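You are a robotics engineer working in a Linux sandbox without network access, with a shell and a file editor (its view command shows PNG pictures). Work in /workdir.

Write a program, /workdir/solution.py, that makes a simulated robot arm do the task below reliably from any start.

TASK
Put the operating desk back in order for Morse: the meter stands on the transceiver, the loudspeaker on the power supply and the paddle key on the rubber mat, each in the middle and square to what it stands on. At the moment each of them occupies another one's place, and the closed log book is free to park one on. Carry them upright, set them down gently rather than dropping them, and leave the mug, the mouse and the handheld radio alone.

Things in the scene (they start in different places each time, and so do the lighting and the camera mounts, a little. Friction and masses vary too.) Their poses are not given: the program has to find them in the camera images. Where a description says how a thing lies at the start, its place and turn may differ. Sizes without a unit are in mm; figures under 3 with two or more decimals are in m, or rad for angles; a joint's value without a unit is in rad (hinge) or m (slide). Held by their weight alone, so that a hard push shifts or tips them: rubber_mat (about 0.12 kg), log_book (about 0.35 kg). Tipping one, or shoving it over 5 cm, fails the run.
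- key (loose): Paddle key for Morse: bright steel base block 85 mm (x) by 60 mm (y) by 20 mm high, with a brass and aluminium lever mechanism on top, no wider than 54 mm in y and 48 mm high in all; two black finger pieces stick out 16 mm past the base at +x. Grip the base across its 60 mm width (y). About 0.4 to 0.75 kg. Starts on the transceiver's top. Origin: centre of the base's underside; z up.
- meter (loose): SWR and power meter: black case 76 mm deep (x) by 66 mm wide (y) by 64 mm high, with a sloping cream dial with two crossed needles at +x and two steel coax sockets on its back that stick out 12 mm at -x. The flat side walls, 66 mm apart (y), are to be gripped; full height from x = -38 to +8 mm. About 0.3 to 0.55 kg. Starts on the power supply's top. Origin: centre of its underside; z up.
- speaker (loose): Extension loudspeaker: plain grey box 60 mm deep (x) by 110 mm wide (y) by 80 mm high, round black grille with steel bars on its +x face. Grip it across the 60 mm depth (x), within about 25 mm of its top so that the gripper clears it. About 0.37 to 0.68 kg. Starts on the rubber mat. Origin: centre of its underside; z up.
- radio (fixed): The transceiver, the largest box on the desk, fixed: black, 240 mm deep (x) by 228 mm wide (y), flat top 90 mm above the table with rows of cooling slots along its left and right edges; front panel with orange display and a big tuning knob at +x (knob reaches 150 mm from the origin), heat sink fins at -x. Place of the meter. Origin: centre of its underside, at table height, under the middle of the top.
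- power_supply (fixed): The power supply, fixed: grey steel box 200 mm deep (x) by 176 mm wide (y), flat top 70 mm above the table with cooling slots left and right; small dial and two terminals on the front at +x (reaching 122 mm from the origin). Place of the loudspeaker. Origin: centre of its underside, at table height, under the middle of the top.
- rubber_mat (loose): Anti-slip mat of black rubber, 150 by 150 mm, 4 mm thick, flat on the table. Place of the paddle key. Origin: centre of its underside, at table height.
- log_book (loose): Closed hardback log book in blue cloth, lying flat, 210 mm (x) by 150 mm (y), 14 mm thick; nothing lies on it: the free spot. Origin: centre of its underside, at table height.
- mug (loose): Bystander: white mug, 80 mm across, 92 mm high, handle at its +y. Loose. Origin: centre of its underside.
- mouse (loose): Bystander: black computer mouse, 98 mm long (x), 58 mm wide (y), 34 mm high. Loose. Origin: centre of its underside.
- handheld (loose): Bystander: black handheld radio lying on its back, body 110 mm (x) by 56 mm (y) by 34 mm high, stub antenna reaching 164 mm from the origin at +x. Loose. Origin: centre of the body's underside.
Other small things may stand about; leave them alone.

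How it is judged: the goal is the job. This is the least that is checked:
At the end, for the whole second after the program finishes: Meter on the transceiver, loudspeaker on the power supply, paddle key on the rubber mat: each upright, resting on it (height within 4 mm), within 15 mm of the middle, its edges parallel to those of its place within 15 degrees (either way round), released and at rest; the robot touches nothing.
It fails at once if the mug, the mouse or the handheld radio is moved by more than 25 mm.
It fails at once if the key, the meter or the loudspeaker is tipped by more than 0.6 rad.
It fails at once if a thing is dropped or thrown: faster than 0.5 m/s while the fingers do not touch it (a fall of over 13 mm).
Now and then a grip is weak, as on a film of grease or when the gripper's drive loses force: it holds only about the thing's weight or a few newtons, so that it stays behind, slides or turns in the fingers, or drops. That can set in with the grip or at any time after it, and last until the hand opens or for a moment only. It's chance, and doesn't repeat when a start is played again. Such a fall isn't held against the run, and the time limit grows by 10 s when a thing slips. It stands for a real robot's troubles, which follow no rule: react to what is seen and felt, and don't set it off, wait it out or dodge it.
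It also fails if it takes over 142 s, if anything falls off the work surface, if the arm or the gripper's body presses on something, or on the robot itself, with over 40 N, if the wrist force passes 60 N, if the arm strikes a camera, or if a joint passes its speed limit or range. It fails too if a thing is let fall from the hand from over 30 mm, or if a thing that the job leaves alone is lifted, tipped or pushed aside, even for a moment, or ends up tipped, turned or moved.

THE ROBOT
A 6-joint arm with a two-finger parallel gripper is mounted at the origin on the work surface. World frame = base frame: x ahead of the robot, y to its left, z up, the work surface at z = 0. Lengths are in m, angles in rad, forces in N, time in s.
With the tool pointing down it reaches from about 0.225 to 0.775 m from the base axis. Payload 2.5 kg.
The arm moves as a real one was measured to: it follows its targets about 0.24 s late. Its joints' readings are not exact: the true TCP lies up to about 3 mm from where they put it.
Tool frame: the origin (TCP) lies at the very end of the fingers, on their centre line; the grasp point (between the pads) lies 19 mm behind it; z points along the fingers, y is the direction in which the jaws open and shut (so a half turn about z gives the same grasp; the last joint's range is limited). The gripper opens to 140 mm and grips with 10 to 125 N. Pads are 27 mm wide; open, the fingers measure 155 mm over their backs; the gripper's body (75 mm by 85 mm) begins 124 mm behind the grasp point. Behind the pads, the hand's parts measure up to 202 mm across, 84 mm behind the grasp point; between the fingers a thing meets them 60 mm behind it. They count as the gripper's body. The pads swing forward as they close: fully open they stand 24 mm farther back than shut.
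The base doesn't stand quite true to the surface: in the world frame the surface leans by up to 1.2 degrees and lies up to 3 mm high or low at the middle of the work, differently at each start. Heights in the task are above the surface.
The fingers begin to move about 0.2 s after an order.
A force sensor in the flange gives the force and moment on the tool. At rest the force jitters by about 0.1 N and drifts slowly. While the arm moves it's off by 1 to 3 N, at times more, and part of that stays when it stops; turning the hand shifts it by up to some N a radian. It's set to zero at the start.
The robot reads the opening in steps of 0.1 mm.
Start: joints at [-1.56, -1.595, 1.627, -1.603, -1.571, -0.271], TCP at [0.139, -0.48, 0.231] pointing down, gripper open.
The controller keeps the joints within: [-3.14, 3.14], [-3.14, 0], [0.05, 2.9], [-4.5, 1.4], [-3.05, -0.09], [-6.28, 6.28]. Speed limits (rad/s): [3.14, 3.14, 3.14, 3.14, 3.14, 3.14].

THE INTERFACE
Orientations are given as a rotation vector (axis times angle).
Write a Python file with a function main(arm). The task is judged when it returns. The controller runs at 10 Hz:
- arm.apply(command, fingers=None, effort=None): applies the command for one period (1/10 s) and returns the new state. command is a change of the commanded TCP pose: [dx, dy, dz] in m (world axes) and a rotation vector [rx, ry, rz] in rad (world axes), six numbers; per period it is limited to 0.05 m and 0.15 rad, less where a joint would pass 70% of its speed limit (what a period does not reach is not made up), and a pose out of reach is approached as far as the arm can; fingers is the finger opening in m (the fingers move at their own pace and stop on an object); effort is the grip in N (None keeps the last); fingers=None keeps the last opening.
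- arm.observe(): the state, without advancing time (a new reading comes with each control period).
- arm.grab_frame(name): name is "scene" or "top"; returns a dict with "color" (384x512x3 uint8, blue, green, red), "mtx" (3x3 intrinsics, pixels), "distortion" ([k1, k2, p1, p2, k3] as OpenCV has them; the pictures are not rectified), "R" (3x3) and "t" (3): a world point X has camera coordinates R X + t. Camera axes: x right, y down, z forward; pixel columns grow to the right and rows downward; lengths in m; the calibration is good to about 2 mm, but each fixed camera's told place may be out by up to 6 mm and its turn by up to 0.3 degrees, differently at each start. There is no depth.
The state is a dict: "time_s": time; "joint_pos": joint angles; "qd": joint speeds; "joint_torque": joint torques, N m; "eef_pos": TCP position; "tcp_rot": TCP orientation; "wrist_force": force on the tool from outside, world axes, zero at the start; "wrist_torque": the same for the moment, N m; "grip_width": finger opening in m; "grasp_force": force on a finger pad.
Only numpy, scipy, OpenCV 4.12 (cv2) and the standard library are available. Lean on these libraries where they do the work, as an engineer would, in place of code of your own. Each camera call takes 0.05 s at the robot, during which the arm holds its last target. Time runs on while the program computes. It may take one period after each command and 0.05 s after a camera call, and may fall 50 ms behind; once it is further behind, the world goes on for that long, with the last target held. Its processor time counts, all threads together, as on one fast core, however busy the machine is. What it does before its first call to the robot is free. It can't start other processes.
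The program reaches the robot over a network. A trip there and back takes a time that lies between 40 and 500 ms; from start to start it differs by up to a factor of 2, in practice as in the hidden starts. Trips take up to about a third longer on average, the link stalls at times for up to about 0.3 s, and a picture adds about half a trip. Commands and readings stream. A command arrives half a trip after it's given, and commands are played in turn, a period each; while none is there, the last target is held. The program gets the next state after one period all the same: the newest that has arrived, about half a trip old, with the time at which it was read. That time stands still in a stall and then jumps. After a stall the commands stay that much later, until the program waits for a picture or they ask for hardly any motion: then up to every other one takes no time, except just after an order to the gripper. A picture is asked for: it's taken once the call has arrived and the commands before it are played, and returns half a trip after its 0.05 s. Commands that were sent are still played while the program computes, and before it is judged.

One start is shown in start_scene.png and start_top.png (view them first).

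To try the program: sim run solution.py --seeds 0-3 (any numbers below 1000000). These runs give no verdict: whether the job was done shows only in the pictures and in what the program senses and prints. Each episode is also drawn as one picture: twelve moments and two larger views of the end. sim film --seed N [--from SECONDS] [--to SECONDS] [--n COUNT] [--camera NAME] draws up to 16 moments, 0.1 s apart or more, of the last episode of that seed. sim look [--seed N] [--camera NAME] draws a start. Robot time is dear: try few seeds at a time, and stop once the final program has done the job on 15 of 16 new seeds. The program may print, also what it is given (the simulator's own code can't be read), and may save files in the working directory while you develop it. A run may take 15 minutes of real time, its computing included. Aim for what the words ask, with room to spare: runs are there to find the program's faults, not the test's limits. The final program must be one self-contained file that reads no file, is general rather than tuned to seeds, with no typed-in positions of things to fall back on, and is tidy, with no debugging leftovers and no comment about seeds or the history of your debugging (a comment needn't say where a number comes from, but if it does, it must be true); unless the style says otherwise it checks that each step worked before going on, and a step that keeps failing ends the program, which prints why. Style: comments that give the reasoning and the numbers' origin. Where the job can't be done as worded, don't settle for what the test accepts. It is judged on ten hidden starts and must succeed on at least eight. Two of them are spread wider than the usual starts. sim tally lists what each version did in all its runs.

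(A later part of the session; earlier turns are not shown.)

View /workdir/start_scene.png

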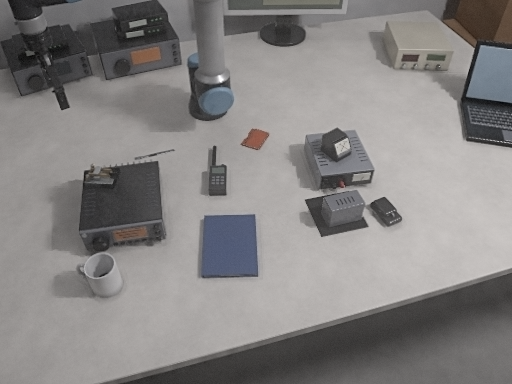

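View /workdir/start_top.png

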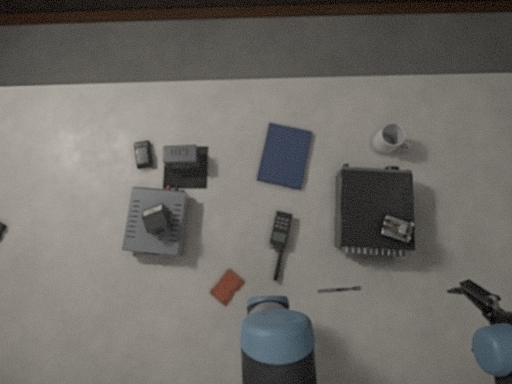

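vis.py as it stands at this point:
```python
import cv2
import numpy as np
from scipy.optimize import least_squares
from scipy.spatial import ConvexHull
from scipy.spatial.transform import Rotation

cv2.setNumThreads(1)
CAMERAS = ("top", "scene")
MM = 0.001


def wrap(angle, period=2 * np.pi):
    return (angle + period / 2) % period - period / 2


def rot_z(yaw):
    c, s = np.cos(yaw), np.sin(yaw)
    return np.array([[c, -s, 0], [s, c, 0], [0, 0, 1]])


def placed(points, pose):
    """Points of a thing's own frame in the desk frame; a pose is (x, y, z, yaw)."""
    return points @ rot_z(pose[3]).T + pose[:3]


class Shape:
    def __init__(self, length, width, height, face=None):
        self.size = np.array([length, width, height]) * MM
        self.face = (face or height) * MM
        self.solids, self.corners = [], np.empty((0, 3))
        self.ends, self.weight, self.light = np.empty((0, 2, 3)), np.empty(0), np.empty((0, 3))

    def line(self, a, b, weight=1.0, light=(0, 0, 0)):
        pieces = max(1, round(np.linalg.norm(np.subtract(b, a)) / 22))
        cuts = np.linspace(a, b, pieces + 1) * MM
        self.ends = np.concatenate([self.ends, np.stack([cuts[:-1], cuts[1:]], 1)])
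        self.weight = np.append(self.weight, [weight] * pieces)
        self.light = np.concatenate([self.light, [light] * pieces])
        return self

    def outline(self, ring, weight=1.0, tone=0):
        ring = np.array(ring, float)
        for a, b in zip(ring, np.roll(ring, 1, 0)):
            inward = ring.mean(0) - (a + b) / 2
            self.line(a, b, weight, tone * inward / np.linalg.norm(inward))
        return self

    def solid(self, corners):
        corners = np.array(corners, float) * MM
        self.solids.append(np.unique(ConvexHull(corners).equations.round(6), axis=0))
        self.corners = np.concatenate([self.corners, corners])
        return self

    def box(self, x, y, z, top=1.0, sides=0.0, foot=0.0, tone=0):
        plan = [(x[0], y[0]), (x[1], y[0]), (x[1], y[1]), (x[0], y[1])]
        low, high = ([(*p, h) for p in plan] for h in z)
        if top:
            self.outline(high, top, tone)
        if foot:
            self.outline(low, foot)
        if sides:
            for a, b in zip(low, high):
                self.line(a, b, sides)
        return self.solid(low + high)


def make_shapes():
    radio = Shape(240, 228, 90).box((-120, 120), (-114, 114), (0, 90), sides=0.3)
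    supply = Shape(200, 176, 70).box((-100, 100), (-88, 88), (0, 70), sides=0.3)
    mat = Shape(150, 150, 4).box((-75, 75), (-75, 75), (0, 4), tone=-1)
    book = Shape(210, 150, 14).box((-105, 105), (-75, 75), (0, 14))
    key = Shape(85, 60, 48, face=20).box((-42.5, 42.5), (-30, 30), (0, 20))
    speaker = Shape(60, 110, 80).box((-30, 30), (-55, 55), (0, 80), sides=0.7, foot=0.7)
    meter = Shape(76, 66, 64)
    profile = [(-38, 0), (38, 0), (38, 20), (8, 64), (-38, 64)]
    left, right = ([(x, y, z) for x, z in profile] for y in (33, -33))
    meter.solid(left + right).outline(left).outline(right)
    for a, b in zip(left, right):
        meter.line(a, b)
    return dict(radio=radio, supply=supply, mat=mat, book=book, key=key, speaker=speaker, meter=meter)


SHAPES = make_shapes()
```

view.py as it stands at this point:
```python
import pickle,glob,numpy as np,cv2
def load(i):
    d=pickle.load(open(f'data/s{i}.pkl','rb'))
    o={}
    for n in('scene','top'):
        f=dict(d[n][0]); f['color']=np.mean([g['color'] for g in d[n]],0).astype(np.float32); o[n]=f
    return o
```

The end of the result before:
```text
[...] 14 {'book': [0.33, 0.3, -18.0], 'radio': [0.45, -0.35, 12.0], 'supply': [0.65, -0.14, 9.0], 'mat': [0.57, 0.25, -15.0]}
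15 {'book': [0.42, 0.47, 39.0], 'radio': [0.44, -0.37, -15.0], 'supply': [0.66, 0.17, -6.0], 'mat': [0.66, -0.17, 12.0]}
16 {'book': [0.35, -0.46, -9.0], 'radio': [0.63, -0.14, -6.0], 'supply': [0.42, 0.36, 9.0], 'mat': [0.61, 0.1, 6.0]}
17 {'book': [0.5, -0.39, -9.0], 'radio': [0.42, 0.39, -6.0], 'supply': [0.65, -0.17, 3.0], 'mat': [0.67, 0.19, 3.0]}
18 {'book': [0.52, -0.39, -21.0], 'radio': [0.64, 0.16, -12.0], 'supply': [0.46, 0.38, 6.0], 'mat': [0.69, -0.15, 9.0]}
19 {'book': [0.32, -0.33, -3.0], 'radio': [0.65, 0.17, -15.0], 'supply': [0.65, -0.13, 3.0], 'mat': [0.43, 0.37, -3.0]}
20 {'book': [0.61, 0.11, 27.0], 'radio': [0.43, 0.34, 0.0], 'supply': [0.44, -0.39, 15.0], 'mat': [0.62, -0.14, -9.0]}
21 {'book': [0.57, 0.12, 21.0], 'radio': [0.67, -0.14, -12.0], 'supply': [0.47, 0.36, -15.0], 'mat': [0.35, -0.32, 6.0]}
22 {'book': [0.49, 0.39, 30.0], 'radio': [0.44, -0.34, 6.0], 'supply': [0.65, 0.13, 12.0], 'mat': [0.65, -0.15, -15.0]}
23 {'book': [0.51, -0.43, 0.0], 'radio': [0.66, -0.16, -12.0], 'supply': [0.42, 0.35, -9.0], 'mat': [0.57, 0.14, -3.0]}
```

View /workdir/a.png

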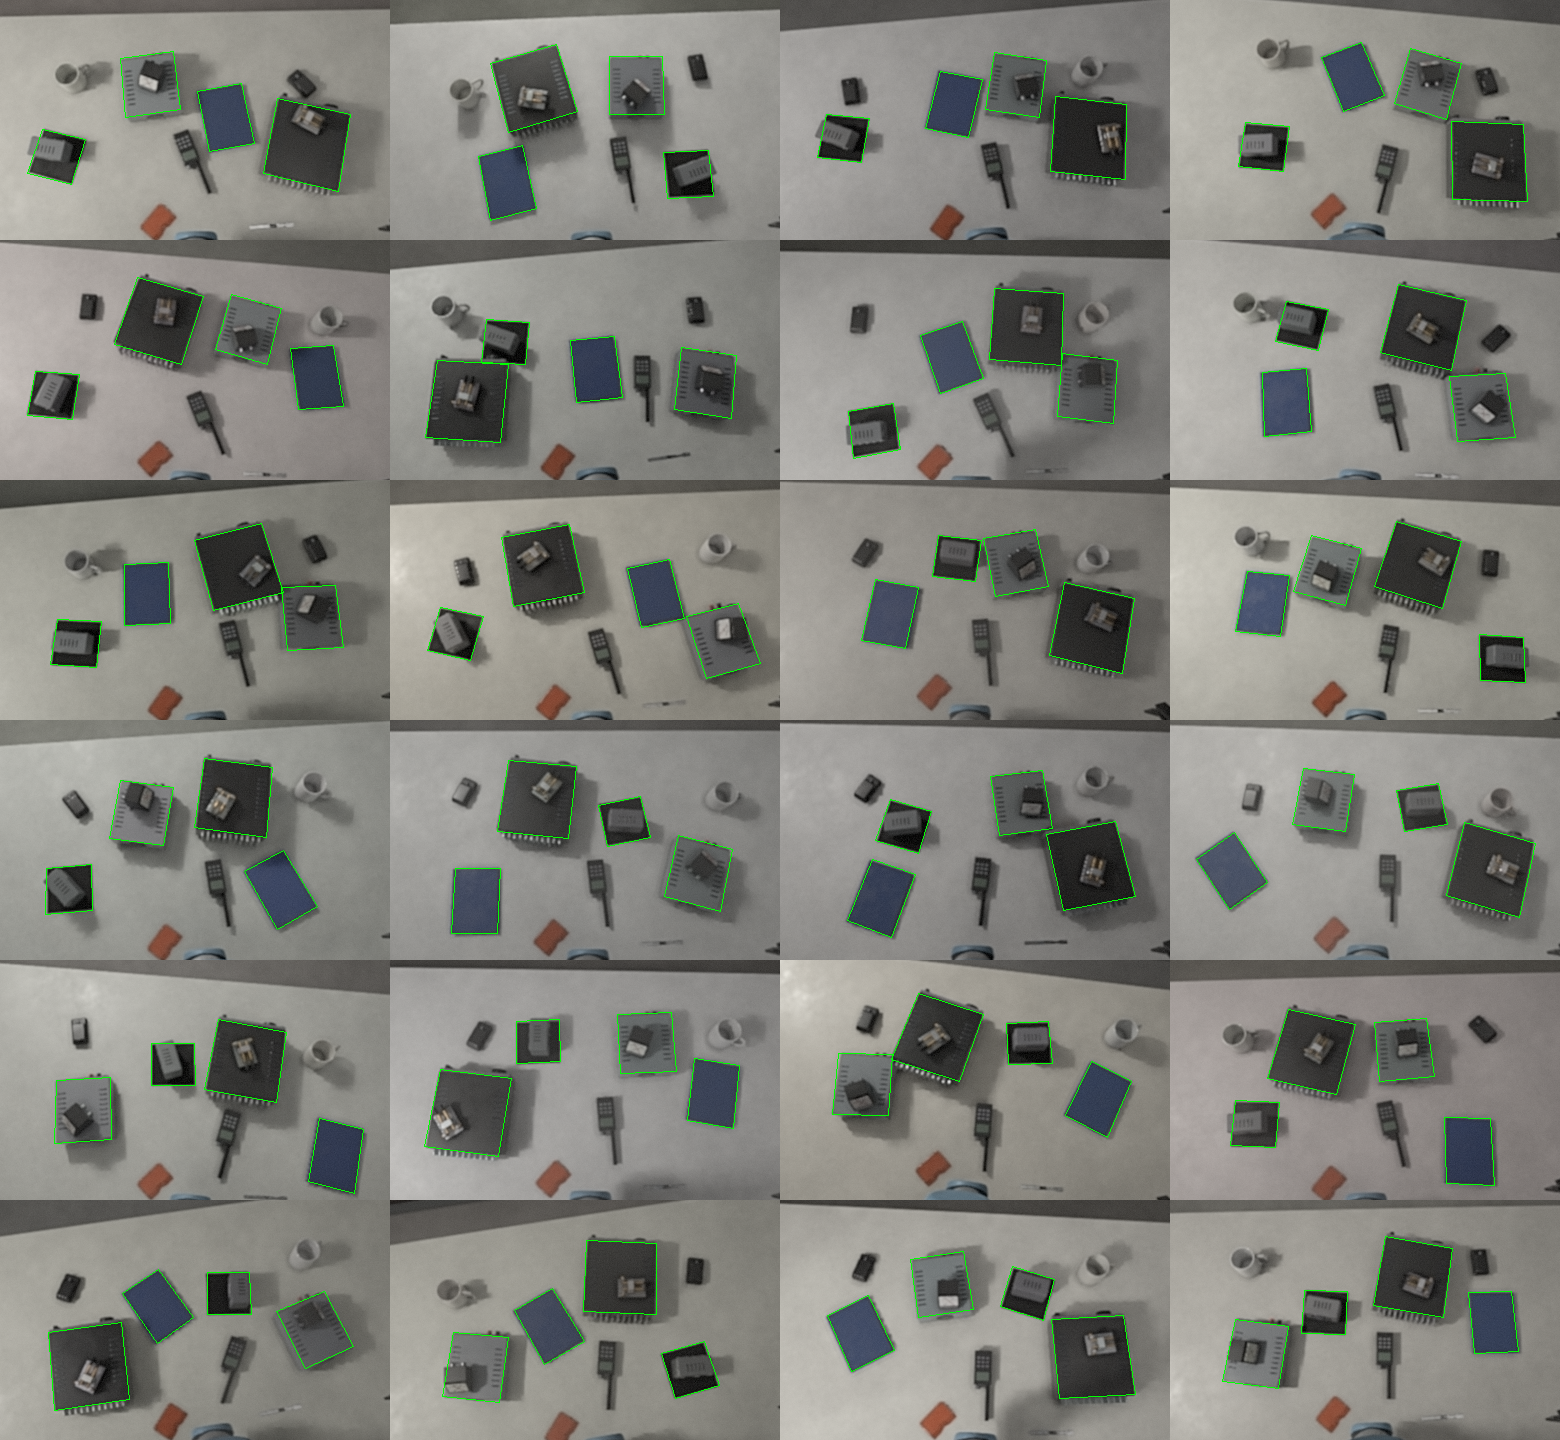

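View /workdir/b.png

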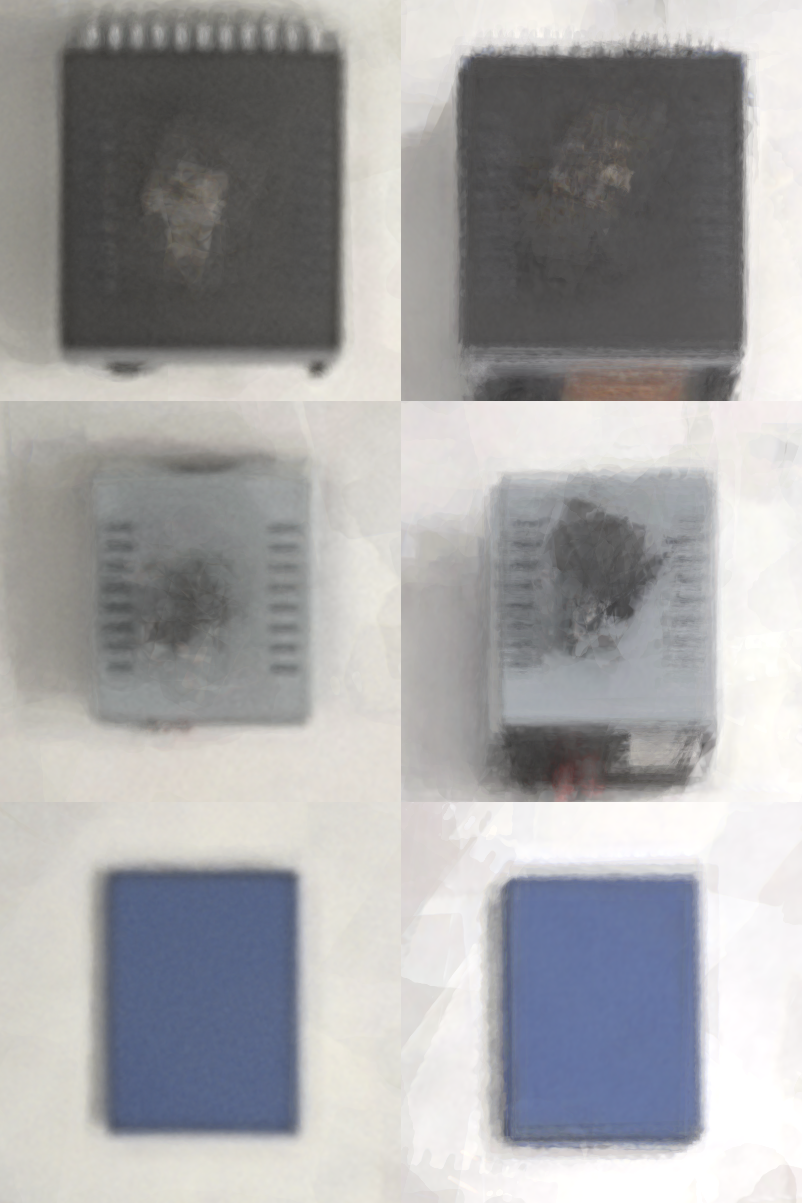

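```bash
cd /workdir; python3 - <<'E'
s=open('vis.py').read()
s=s[:s.index('def make_shapes')]
s+='''
def make_shapes():
    radio = Shape(240, 228, 90).box((-120, 120), (-114, 114), (0, 90), tone=-1)
    supply = Shape(200, 176, 70).box((-100, 100), (-88, 88), (0, 70), sides=0.3)
    mat = Shape(150, 150, 4).box((-75, 75), (-75, 75), (0, 4), tone=-1)
    book = Shape(210, 150, 14).box((-105, 105), (-75, 75), (0, 14))
    key = Shape(85, 60, 48, face=20).box((-42.5, 42.5), (-30, 30), (0, 20), foot=0.3)
    key.box((-16, 0), (-14, 14), (20, 48), tone=1)
    speaker = Shape(60, 110, 80).box((-30, 30), (-55, 55), (0, 80), sides=0.7, foot=0.7)
    meter = Shape(76, 66, 64)
    profile = [(-38, 0), (38, 0), (38, 12), (8, 64), (-38, 64)]
    left, right = ([(x, y, z) for x, z in profile] for y in (33, -33))
    meter.solid(left + right).outline(left).outline(right)
    for a, b in zip(left, right):
        meter.line(a, b)
    return dict(radio=radio, supply=supply, mat=mat, book=book, key=key, speaker=speaker, meter=meter)


SHAPES = make_shapes()
START = dict(key="radio", meter="supply", speaker="mat")


def hidden(points, eye, poses):
    """Which points a solid of the posed things hides from the eye (ray against half spaces)."""
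    out = np.zeros(len(points), bool)
    for name, pose in poses.items():
        turn = rot_z(pose[3])
        start, end = (points - pose[:3]) @ turn, (eye - pose[:3]) @ turn
        for planes in SHAPES[name].solids:
            a = start @ planes[:, :3].T + planes[:, 3] + 0.3 * MM
            b = end @ planes[:, :3].T + planes[:, 3] + 0.3 * MM
            cross = a / (a - b + 1e-12)
            enter = np.where(a > b, cross, 0).max(1).clip(0)
            leave = np.where(a > b, 1, cross).min(1)
            out |= enter < leave
    return out


class Camera:
    """A pinhole camera in the desk frame, with its latest undistorted picture."""

    def __init__(self, frame):
        self.K = np.array(frame["mtx"], float)
        self.told_R = np.array(frame["R"], float)
        self.told_eye = -self.told_R.T @ np.array(frame["t"], float)
        self.R, self.eye = self.told_R, self.told_eye
        size = frame["color"].shape[1::-1]
        self.maps = cv2.initUndistortRectifyMap(self.K, np.array(frame["distortion"], float), None, self.K, size, cv2.CV_32FC1)
        self.image = None

    def develop(self, pictures):
        self.image = cv2.remap(np.mean(pictures, 0, dtype=np.float32), *self.maps, cv2.INTER_CUBIC)

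    def adjust(self, error, desk_R, desk_t):
        self.R = Rotation.from_rotvec(error[3:]).as_matrix() @ self.told_R @ desk_R
        self.eye = (self.told_eye + error[:3] - desk_t) @ desk_R

    def project(self, points):
        p = (points - self.eye) @ (self.K @ self.R).T
        return p[..., :2] / p[..., 2:]

    def sample(self, pixels, image=None):
        image = self.image if image is None else image
        return cv2.remap(image, pixels.astype(np.float32), None, cv2.INTER_LINEAR, borderMode=cv2.BORDER_REPLICATE)

    def onto_plane(self, points, z):
        return self.eye + (points - self.eye) * ((z - self.eye[2]) / (points[..., 2:] - self.eye[2]))

    def plan_view(self, xs, ys, z, image=None):
        """The picture redrawn on the plane at height z; rows are xs and columns ys."""
        return self.sample(self.project(np.stack(np.broadcast_arrays(xs[:, None], ys, z), -1)), image)


def edge_field(view):
    """Edge direction as a doubled angle, so that clutter averages to nothing and contrast saturates."""
    smooth = cv2.GaussianBlur(view, (0, 0), 0.8)
    level = cv2.GaussianBlur(view.mean(2), (0, 0), 2) + 20
    slope = (cv2.Sobel(smooth, -1, 0, 1) + 1j * cv2.Sobel(smooth, -1, 1, 0)) / (8 * level[..., None])
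    doubled = (slope * slope).mean(2)
    doubled /= abs(doubled) + 0.04 ** 2
    return np.dstack([doubled.real, doubled.imag]).astype(np.float32)


def edge_scores(camera, name, z, xs, ys, yaws):
    """How well the picture shows the thing's edges, for each (yaw, x, y) of a grid."""
    shape, step = SHAPES[name], xs[1] - xs[0]
    centre, plane = np.array([xs.mean(), ys.mean(), z]), z + shape.face
    along = np.linspace(0.1, 0.9, 6)[:, None]
    sets = []
    for yaw in yaws:
        pose = np.append(centre, yaw)
        ends = placed(shape.ends, pose)
        seen = ~hidden(ends.mean(1), camera.eye, {name: pose})
        ends = (camera.onto_plane(ends[seen], plane) - centre)[..., :2] / step
        run = ends[:, 1] - ends[:, 0]
        normal = (1j * (run[:, 0] + 1j * run[:, 1])) ** 2
        weight = shape.weight[seen] * np.linalg.norm(run, axis=1)
        normal *= weight / (abs(normal) + 1e-9) / weight.sum() / len(along)
        sets.append((np.round(ends[:, :1] + along * run[:, None]).astype(int), normal))
    pad = max(abs(cells).max() for cells, _ in sets)
    wide = [v[0] + step * np.arange(-pad, len(v) + pad) for v in (xs, ys)]
    field = edge_field(camera.plan_view(*wide, plane))
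    scores = []
    for cells, normal in sets:
        template = np.zeros((2 * pad + 1, 2 * pad + 1), np.complex64)
        np.add.at(template, (cells[..., 0] + pad, cells[..., 1] + pad), normal[:, None])
        scores.append(cv2.matchTemplate(field, np.dstack([template.real, template.imag]), cv2.TM_CCORR))
    return np.array(scores)


def peak(scores, xs, ys, z, yaws):
    k, i, j = np.unravel_index(scores.argmax(), scores.shape)
    return np.array([xs[i], ys[j], z, yaws[k]]), float(scores[k, i, j])


def measure_edges(camera, name, poses, reach):
    """For each visible piece of edge: its middle, its normal in the picture, where it's found and a weight."""
    shape = SHAPES[name]
    ends = placed(shape.ends, poses[name])
    pixels = camera.project(ends)
    run = pixels[:, 1] - pixels[:, 0]
    length = np.linalg.norm(run, axis=1)
    probes = ends[:, 0] + np.array([0.15, 0.85])[:, None, None] * (ends[:, 1] - ends[:, 0])
    seen = ~hidden(probes.reshape(-1, 3), camera.eye, poses).reshape(2, -1).any(0) & (length > 2)
    ends, pixels, run, length = ends[seen], pixels[seen], run[seen], length[seen]
    normal = run[:, ::-1] * [1, -1] / length[:, None]
    offsets = np.arange(-2 * reach - 2, 2 * reach + 3) / 2
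    spots = pixels[:, None, None, 0] + np.linspace(0.1, 0.9, 6)[:, None, None] * run[:, None, None] + offsets[:, None] * normal[:, None, None]
    profile = camera.sample(spots.reshape(-1, len(offsets), 2)).reshape(*spots.shape[:3], 3).mean(1)
    slope = profile[:, 2:] - profile[:, :-2]
    strength = np.sqrt((slope ** 2).mean(2))
    lighter = camera.project(ends.mean(1) + MM * shape.light[seen] @ rot_z(poses[name][3]).T) - camera.project(ends.mean(1))
    strength[slope.sum(2) * (lighter * normal).sum(1)[:, None] < -1e-6] = 0
    before, middle, after = strength[:, :-2], strength[:, 1:-1], strength[:, 2:]
    contrast = middle / (profile[:, 2:-2].mean(2) + 20)
    merit = np.where((middle >= before) & (middle > after), contrast ** 2 / (contrast ** 2 + 0.06 ** 2), 0)
    best = np.arange(len(ends)), (merit * np.exp(-(offsets[2:-2] / reach) ** 2)).argmax(1)
    shift = offsets[2:-2][best[1]] + (0.25 * (after - before) / (2 * middle - before - after).clip(1e-6))[best].clip(-0.25, 0.25)
    found = (camera.project(ends.mean(1)) * normal).sum(1) + shift
    return shape.ends[seen].mean(1), normal, found, merit[best] * shape.weight[seen] * (length / 7).clip(0, 1)


RIG_SPREAD = np.array(([3 * MM] * 3 + [np.radians(0.15)] * 3) * 2 + [2 * MM] + [np.radians(0.6)] * 2)
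MIDDLE = np.array([0.5, 0.0, 0.0])


class Vision:
    def __init__(self, frames):
        self.cameras = [Camera(frames[name]) for name in CAMERAS]
        self.poses = {}
        self.set_rig(np.zeros(len(RIG_SPREAD)))

    def set_rig(self, rig):
        self.rig = rig
        self.desk_R = Rotation.from_rotvec([rig[13], rig[14], 0]).as_matrix()
        self.desk_t = MIDDLE + [0, 0, rig[12]] - self.desk_R @ MIDDLE
        for camera, error in zip(self.cameras, (rig[:6], rig[6:12])):
            camera.adjust(error, self.desk_R, self.desk_t)

    def refine(self, names, reaches, with_rig=False):
        free = [0, 1, 3]
        for reach in reaches:
            edges = [(c, n, *measure_edges(c, n, self.poses, reach)) for c in self.cameras for n in names]
            weight = np.concatenate([e[-1] for e in edges])
            start = np.concatenate([self.poses[n][free] for n in names] + [self.rig] * with_rig)

            def misfit(x):
                for k, n in enumerate(names):
                    self.poses[n][free] = x[3 * k:3 * k + 3]
                if with_rig:
                    self.set_rig(x[3 * len(names):].copy())
                return np.concatenate([(c.project(placed(p, self.poses[n])) * normal).sum(1) - found for c, n, p, normal, found, _ in edges])

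            x, error = start, misfit(start)
            jacobian = np.transpose([(misfit(start + 1e-5 * e) - error) / 1e-5 for e in np.eye(len(start))])
            prior = np.concatenate([np.tile([50, 50, 3], len(names))] + [1 / RIG_SPREAD] * with_rig)
            anchor = np.concatenate([np.zeros(3 * len(names))] + [-self.rig] * with_rig)
            move = np.zeros(len(start))
            for _ in range(6):
                w = np.sqrt(weight / (1 + ((error + jacobian @ move) / (0.3 * reach)) ** 2)) / 0.6
                move = np.linalg.lstsq(np.vstack([jacobian * w[:, None], np.diag(prior)]), np.concatenate([-error * w, prior * anchor]), rcond=None)[0]
            error = misfit(start + move)
        self.last = edges, error
        cuts = np.cumsum([len(e[-1]) for e in edges])[:-1]
        good = np.split(weight * np.exp(-error ** 2 / 1.0), cuts)
        return {n: [g.sum() / max(1, len(g)) for g, e in zip(good, edges) if e[1] == n] for n in names}

    def find_supports(self):
        top = self.cameras[0]
        xs, ys = np.arange(0.2, 0.78, 0.004), np.arange(-0.68, 0.68, 0.004)
        radius = np.hypot(xs[:, None], ys)
        free = (radius > 0.25) & (radius < 0.8)
        self.scores = {}
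        for name in ("book", "radio", "supply", "mat"):
            shape = SHAPES[name]
            view = top.plan_view(xs, ys, shape.face)
            grey = view.mean(2) / np.median(view.mean(2))
            blue = (view[..., 0] - view[..., 2]) / (view[..., 0] + view[..., 2] + 1) > 0.12
            tone = dict(book=blue, radio=(grey < 0.65) & ~blue, supply=0.3 * ((grey > 0.45) & ~blue), mat=grey < 0.4)[name]
            side = int(shape.size[1] / 0.004)
            tone = cv2.blur(tone.astype(np.float32), (side, side))
            yaws = np.radians(np.arange(-45, 135 if name == "book" else 45, 4))
            scores = (edge_scores(top, name, 0, xs, ys, yaws) + tone) * free
            self.poses[name], self.scores[name] = peak(scores, xs, ys, 0, yaws)
            free &= np.hypot(xs[:, None] - self.poses[name][0], ys - self.poses[name][1]) > shape.size[1] / 2 + 0.06
            self.scores[name] = (self.scores[name], (scores * free).max())

    def find_item(self, name, centre, z, spread):
        offsets = np.arange(-spread, spread + 1e-6, 0.003)
        xs, ys = centre[0] + offsets, centre[1] + offsets
        yaws = np.radians(np.arange(0, 180 if name == "speaker" else 360, 6))
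        scores = sum(edge_scores(camera, name, z, xs, ys, yaws) for camera in self.cameras) / 2
        self.poses[name], score = peak(scores, xs, ys, z, yaws)
        other = scores[abs(wrap(yaws - self.poses[name][3], np.pi)) > 0.35].max()
        self.scores[name] = score, other
        return score

    def survey(self):
        self.find_supports()
        self.refine(list(self.poses), (8, 5, 3, 2), with_rig=True)
        for name, support in START.items():
            self.find_item(name, self.poses[support], SHAPES[support].size[2], SHAPES[support].size[0] / 2 - 0.015)
        return self.refine(list(self.poses), (2, 2, 2), with_rig=True)
'''
open('vis.py','w').write(s)
E
cat > t2.py <<'E'
import pickle,sys,time,importlib,os
import numpy as np,cv2
V=importlib.import_module(os.environ.get('M','vis'))
from multiprocessing import Pool
def mk(i):
    d=pickle.load(open(f'data/s{i}.pkl','rb'))
    v=V.Vision({n:d[n][0] for n in V.CAMERAS})
    for c,n in zip(v.cameras,V.CAMERAS): c.develop([f['color'] for f in d[n][:2]])
    return v
def crop(v,c,n,size=56,k=3,draw=True):
    S=V.SHAPES[n]; p=v.poses[n]; u=np.round(c.project(p[:3]+[0,0,S.size[2]/2]))
    im=cv2.resize(cv2.getRectSubPix(c.image,(size+1,size+1),tuple(u))[:size,:size],None,fx=k,fy=k,interpolation=cv2.INTER_CUBIC)
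    im=np.clip(im*1.4,0,255).astype(np.uint8)
    e=V.placed(S.ends,p); e=e[~V.hidden(e.mean(1),c.eye,v.poses)]
    if draw:
      for q in ((c.project(e)-u+size/2+.5)*k-.5).reshape(-1,2): im[int(np.clip(round(q[1]),0,size*k-1)),int(np.clip(round(q[0]),0,size*k-1))]=(0,255,0); cv2.circle(im,tuple(np.round(q).astype(int)),1,(0,255,0),-1)
    return im
def run(i):
    v=mk(i); t=time.process_time(); q=v.survey(); t=time.process_time()-t
    return v,q,t
if __name__=='__main__':
    N=int(sys.argv[1]) if len(sys.argv)>1 else 24
    R=Pool(4).map(run,range(N))
    np.set_printoptions(precision=2,suppress=True,linewidth=200)
    for i,(v,q,t) in enumerate(R):
        print(i,'%.1fs'%t,' '.join(f'{n[:3]} {np.array(v.scores[n])}{np.array(q[n])}' for n in q)); 
    for i,(v,q,t) in enumerate(R): print(i,v.rig/V.RIG_SPREAD)
    pickle.dump([r[0] for r in R],open('fits.pkl','wb'))
    for n in('key','meter','speaker'):
        cv2.imwrite(n+'.png',np.vstack([np.hstack([crop(R[min(i,N-1)][0],R[min(i,N-1)][0].cameras[c],n) for i in range(k,k+8)]) for k in range(0,N,8) for c in(0,1)]))
E
OMP_NUM_THREADS=1 python3 t2.py
```

View /workdir/key.png

View /workdir/meter.png

View /workdir/speaker.png

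```text
0 1.2s boo [1.77 0.56][0.62 0.76] rad [1.68 0.56][0.86 0.8 ] sup [0.78 0.63][0.42 0.6 ] mat [1.18 0.57][0.75 0.69] key [0.62 0.37][0.55 0.55] met [0.65 0.31][0.41 0.79] spe [0.59 0.28][0.4  0.31]
1 1.2s boo [1.82 0.56][0.74 0.69] rad [1.55 0.67][0.45 0.9 ] sup [0.77 0.7 ][0.45 0.61] mat [1.45 0.59][0.72 0.77] key [0.6  0.31][0.51 0.51] met [0.48 0.27][0.48 0.61] spe [0.64 0.3 ][0.62 0.51]
2 1.2s boo [1.77 0.57][0.63 0.72] rad [1.73 0.79][0.79 0.8 ] sup [0.79 0.58][0.47 0.6 ] mat [1.34 0.51][0.64 0.8 ] key [0.58 0.35][0.42 0.54] met [0.49 0.38][0.4  0.64] spe [0.62 0.31][0.41 0.46]
3 1.2s boo [1.77 0.56][0.51 0.85] rad [1.77 0.66][0.71 0.81] sup [0.76 0.63][0.4  0.68] mat [1.37 0.51][0.63 0.75] key [0.62 0.28][0.58 0.5 ] met [0.51 0.34][0.51 0.65] spe [0.59 0.3 ][0.56 0.4 ]
4 1.2s boo [1.81 0.66][0.71 0.53] rad [1.73 0.61][0.63 0.87] sup [0.72 0.6 ][0.41 0.66] mat [1.35 0.48][0.76 0.72] key [0.7  0.31][0.49 0.55] met [0.49 0.32][0.32 0.7 ] spe [0.59 0.26][0.56 0.31]
5 1.2s boo [1.85 0.61][0.55 0.78] rad [1.66 1.15][0.78 0.66] sup [0.74 0.61][0.43 0.57] mat [1.3 0.4][0.63 0.87] key [0.58 0.29][0.54 0.39] met [0.49 0.32][0.37 0.65] spe [0.61 0.32][0.45 0.53]
6 1.2s boo [1.71 0.55][0.58 0.81] rad [1.73 0.65][0.8  0.84] sup [0.71 0.64][0.4  0.59] mat [1.28 0.32][0.78 0.71] key [0.77 0.34][0.54 0.68] met [0.61 0.37][0.51 0.53] spe [0.54 0.26][0.53 0.29]
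7 1.2s boo [1.75 0.6 ][0.69 0.62] rad [1.77 0.66][0.74 0.86] sup [0.77 0.7 ][0.4  0.69] mat [1.3  0.52][0.67 0.89] key [0.59 0.31][0.5  0.57] met [0.61 0.33][0.42 0.73] spe [0.55 0.24][0.39 0.34]
8 1.2s boo [1.83 0.59][0.67 0.77] rad [1.71 0.86][0.73 0.86] sup [0.82 0.66][0.53 0.65] mat [1.4  0.55][0.68 0.74] key [0.65 0.26][0.55 0.55] met [0.57 0.32][0.4  0.63] spe [0.58 0.27][0.42 0.31]
9 1.2s boo [1.78 0.58][0.53 0.65] rad [1.62 0.7 ][0.6  0.91] sup [0.69 0.65][0.41 0.62] mat [1.24 0.36][0.74 0.74] key [0.56 0.3 ][0.46 0.56] met [0.58 0.32][0.52 0.55] spe [0.56 0.31][0.45 0.4 ]
10 1.2s boo [1.7  0.57][0.69 0.71] rad [1.75 0.6 ][0.84 0.84] sup [0.71 0.7 ][0.4  0.62] mat [1.3  0.46][0.64 0.86] key [0.57 0.29][0.55 0.5 ] met [0.5  0.24][0.44 0.58] spe [0.64 0.29][0.6  0.41]
11 1.2s boo [1.81 0.58][0.71 0.7 ] rad [1.68 0.66][0.59 0.93] sup [0.74 0.63][0.38 0.61] mat [1.38 0.7 ][0.77 0.81] key [0.59 0.31][0.54 0.56] met [0.68 0.33][0.45 0.79] spe [0.7  0.32][0.44 0.55]
12 1.2s boo [1.73 0.57][0.52 0.71] rad [1.66 0.72][0.54 0.89] sup [0.95 0.59][0.52 0.58] mat [1.42 0.48][0.78 0.76] key [0.63 0.3 ][0.46 0.61] met [0.54 0.31][0.52 0.55] spe [0.62 0.28][0.44 0.45]
13 1.2s boo [1.76 0.57][0.62 0.61] rad [1.63 0.69][0.62 0.9 ] sup [0.66 0.63][0.31 0.53] mat [1.33 0.33][0.72 0.89] key [0.71 0.29][0.5  0.53] met [0.47 0.32][0.25 0.65] spe [0.67 0.3 ][0.58 0.56]
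14 1.2s boo [1.81 0.7 ][0.7  0.47] rad [1.82 0.79][0.85 0.83] sup [0.9  0.69][0.47 0.6 ] mat [1.36 0.54][0.7 0.8] key [0.65 0.29][0.45 0.46] met [0.6  0.31][0.41 0.69] spe [0.6  0.25][0.64 0.41]
15 1.2s boo [1.72 0.55][0.66 0.68] rad [1.66 0.69][0.69 0.85] sup [0.96 0.62][0.47 0.57] mat [1.25 0.49][0.73 0.92] key [0.65 0.32][0.51 0.54] met [0.56 0.28][0.44 0.55] spe [0.63 0.29][0.42 0.51]
16 1.2s boo [1.83 0.6 ][0.58 0.66] rad [1.77 0.65][0.64 0.88] sup [0.78 0.65][0.51 0.58] mat [1.37 0.57][0.66 0.91] key [0.66 0.3 ][0.51 0.63] met [0.66 0.38][0.43 0.56] spe [0.7  0.35][0.61 0.44]
17 1.2s boo [1.79 0.54][0.66 0.51] rad [1.44 0.63][0.73 0.71] sup [0.72 0.6 ][0.35 0.61] mat [1.25 0.45][0.67 0.92] key [0.57 0.33][0.58 0.45] met [0.6  0.36][0.47 0.76] spe [0.59 0.23][0.43 0.42]
18 1.2s boo [1.8  0.57][0.59 0.83] rad [1.7  0.71][0.65 0.85] sup [0.8 0.6][0.56 0.59] mat [1.37 0.57][0.66 0.94] key [0.51 0.36][0.47 0.56] met [0.53 0.33][0.45 0.55] spe [0.63 0.25][0.52 0.44]
19 1.2s boo [1.82 0.53][0.78 0.62] rad [1.73 0.61][0.72 0.84] sup [0.69 0.62][0.35 0.63] mat [0.92 0.54][0.82 0.73] key [0.7  0.32][0.53 0.56] met [0.63 0.33][0.47 0.77] spe [0.59 0.26][0.45 0.41]
20 1.2s boo [1.71 0.59][0.47 0.8 ] rad [1.67 0.69][0.85 0.76] sup [0.77 0.57][0.36 0.64] mat [1.34 0.42][0.66 0.88] key [0.66 0.37][0.57 0.46] met [0.46 0.25][0.38 0.65] spe [0.63 0.28][0.43 0.53]
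21 1.2s boo [1.74 0.57][0.54 0.79] rad [1.74 0.68][0.72 0.9 ] sup [0.88 0.64][0.58 0.51] mat [1.39 0.49][0.78 0.77] key [0.6  0.31][0.52 0.56] met [0.52 0.34][0.46 0.55] spe [0.65 0.32][0.43 0.51]
22 1.2s boo [1.78 0.62][0.67 0.74] rad [1.75 0.68][0.89 0.77] sup [0.75 0.68][0.47 0.51] mat [1.28 0.49][0.7  0.89] key [0.66 0.3 ][0.62 0.49] met [0.54 0.24][0.4  0.59] spe [0.57 0.34][0.4  0.41]
23 1.2s boo [1.86 0.55][0.73 0.6 ] rad [1.78 0.72][0.81 0.89] sup [0.97 0.67][0.71 0.52] mat [1.36 0.62][0.69 0.85] key [0.6  0.31][0.49 0.55] met [0.64 0.34][0.51 0.52] spe [0.61 0.28][0.63 0.44]
0 [-0.84  0.2   0.69  1.29  0.1   0.36  0.84 -0.21 -0.42  1.62 -0.28 -0.21 -0.18  1.13 -0.36]
1 [ 0.27 -0.4   0.56 -0.13 -1.08 -0.47 -0.26  0.39  1.   -0.67 -0.25  0.78 -1.04  0.77  1.36]
2 [-0.88  0.42 -0.14  1.27  0.13  0.01  0.86 -0.45  1.2  -0.04  0.42 -0.13 -0.71  1.68 -1.01]
3 [-0.58  0.27  0.55  0.38  0.28 -0.06  0.54 -0.28  1.14 -0.97  0.4  -0.18 -1.12  0.6  -2.18]
4 [-0.03 -0.17  0.98 -0.16  1.15  1.11  0.03  0.17 -0.6   1.05 -0.67 -1.51 -0.26 -0.64  1.02]
5 [-0.45 -0.09  1.02 -0.25 -0.25  0.49  0.47  0.08  0.2  -0.07 -0.4  -0.47 -0.81  1.56  0.5 ]
6 [ 0.01  0.01  0.22  0.02  0.17 -0.32  0.   -0.01  0.49  0.06  0.33  0.08 -0.47  0.29  1.33]
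7 [-0.7   0.39  1.49  0.5   0.17 -0.53  0.69 -0.42  0.25  0.58  0.71  0.31 -1.16  1.33 -0.34]
8 [ 0.05  0.58  0.42  0.04 -0.03  0.41 -0.03 -0.57  1.47 -1.1  -0.05  0.35 -1.25 -0.24  0.39]
9 [-0.57 -0.02  0.51  0.44  0.77  0.65  0.58  0.03  0.07  0.67 -0.52 -0.84 -0.38 -0.87  0.86]
10 [-0.16  0.52  0.96 -0.08  0.32  0.02  0.18 -0.53  0.42  0.04  0.59 -0.01 -0.92  1.14  0.75]
11 [-0.3  -0.23  1.35  0.17 -0.31 -0.34  0.3   0.24  0.95 -0.53 -0.17  0.3  -1.53 -0.36 -0.27]
12 [-0.35  0.08  0.16 -0.07  0.57  1.31  0.34 -0.07  1.33 -1.43 -0.97 -1.04 -0.99 -1.36 -0.9 ]
13 [-0.8  -0.1  -0.06  0.78 -0.13 -0.24  0.81  0.1   1.05 -0.07 -0.17  0.13 -0.66  0.3   0.85]
14 [-0.42 -0.02  0.73  0.36  0.06 -0.04  0.41  0.02  0.67 -0.33 -0.11 -0.01 -0.93 -0.39 -0.73]
15 [-0.27  0.18  0.74  0.01 -0.79 -0.91  0.25 -0.21  0.73 -0.72  0.81  0.86 -0.98  2.11 -0.61]
16 [-0.01  0.76  0.45 -0.21  1.76  0.58  0.02 -0.75  0.97 -0.24  0.69 -0.96 -0.94 -0.91  0.78]
17 [ 0.63 -0.46  0.13 -0.84 -0.31  0.46 -0.62  0.46  0.19 -0.96 -0.28 -0.68 -0.22  1.29 -0.44]
18 [ 0.01  0.03  1.46 -0.46  0.84  0.88 -0.03 -0.01  0.24 -0.45 -0.22 -1.2  -1.14 -0.36 -1.29]
19 [-0.91 -0.55  1.39  1.    0.13 -0.04  0.89  0.55  0.25  0.74 -0.51 -0.55 -1.09  0.16 -0.84]
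20 [-0.14  0.36 -0.57  0.21  0.1  -0.46  0.13 -0.36  0.69 -0.79  0.43  0.65 -0.08 -1.51 -0.84]
21 [-0.68 -0.26 -0.08  0.68 -0.41 -0.27  0.69  0.26  0.28  0.58 -0.44  0.29 -0.13 -0.18  1.27]
22 [-0.91  0.79  0.78  0.66  0.3  -0.18  0.92 -0.79  0.99  0.09  0.47  0.54 -1.18 -0.1   0.7 ]
23 [-0.66  0.75  0.68  0.54  1.25  0.56  0.66 -0.73  0.48  0.24  0.29 -0.59 -0.77 -1.07 -0.35]
```

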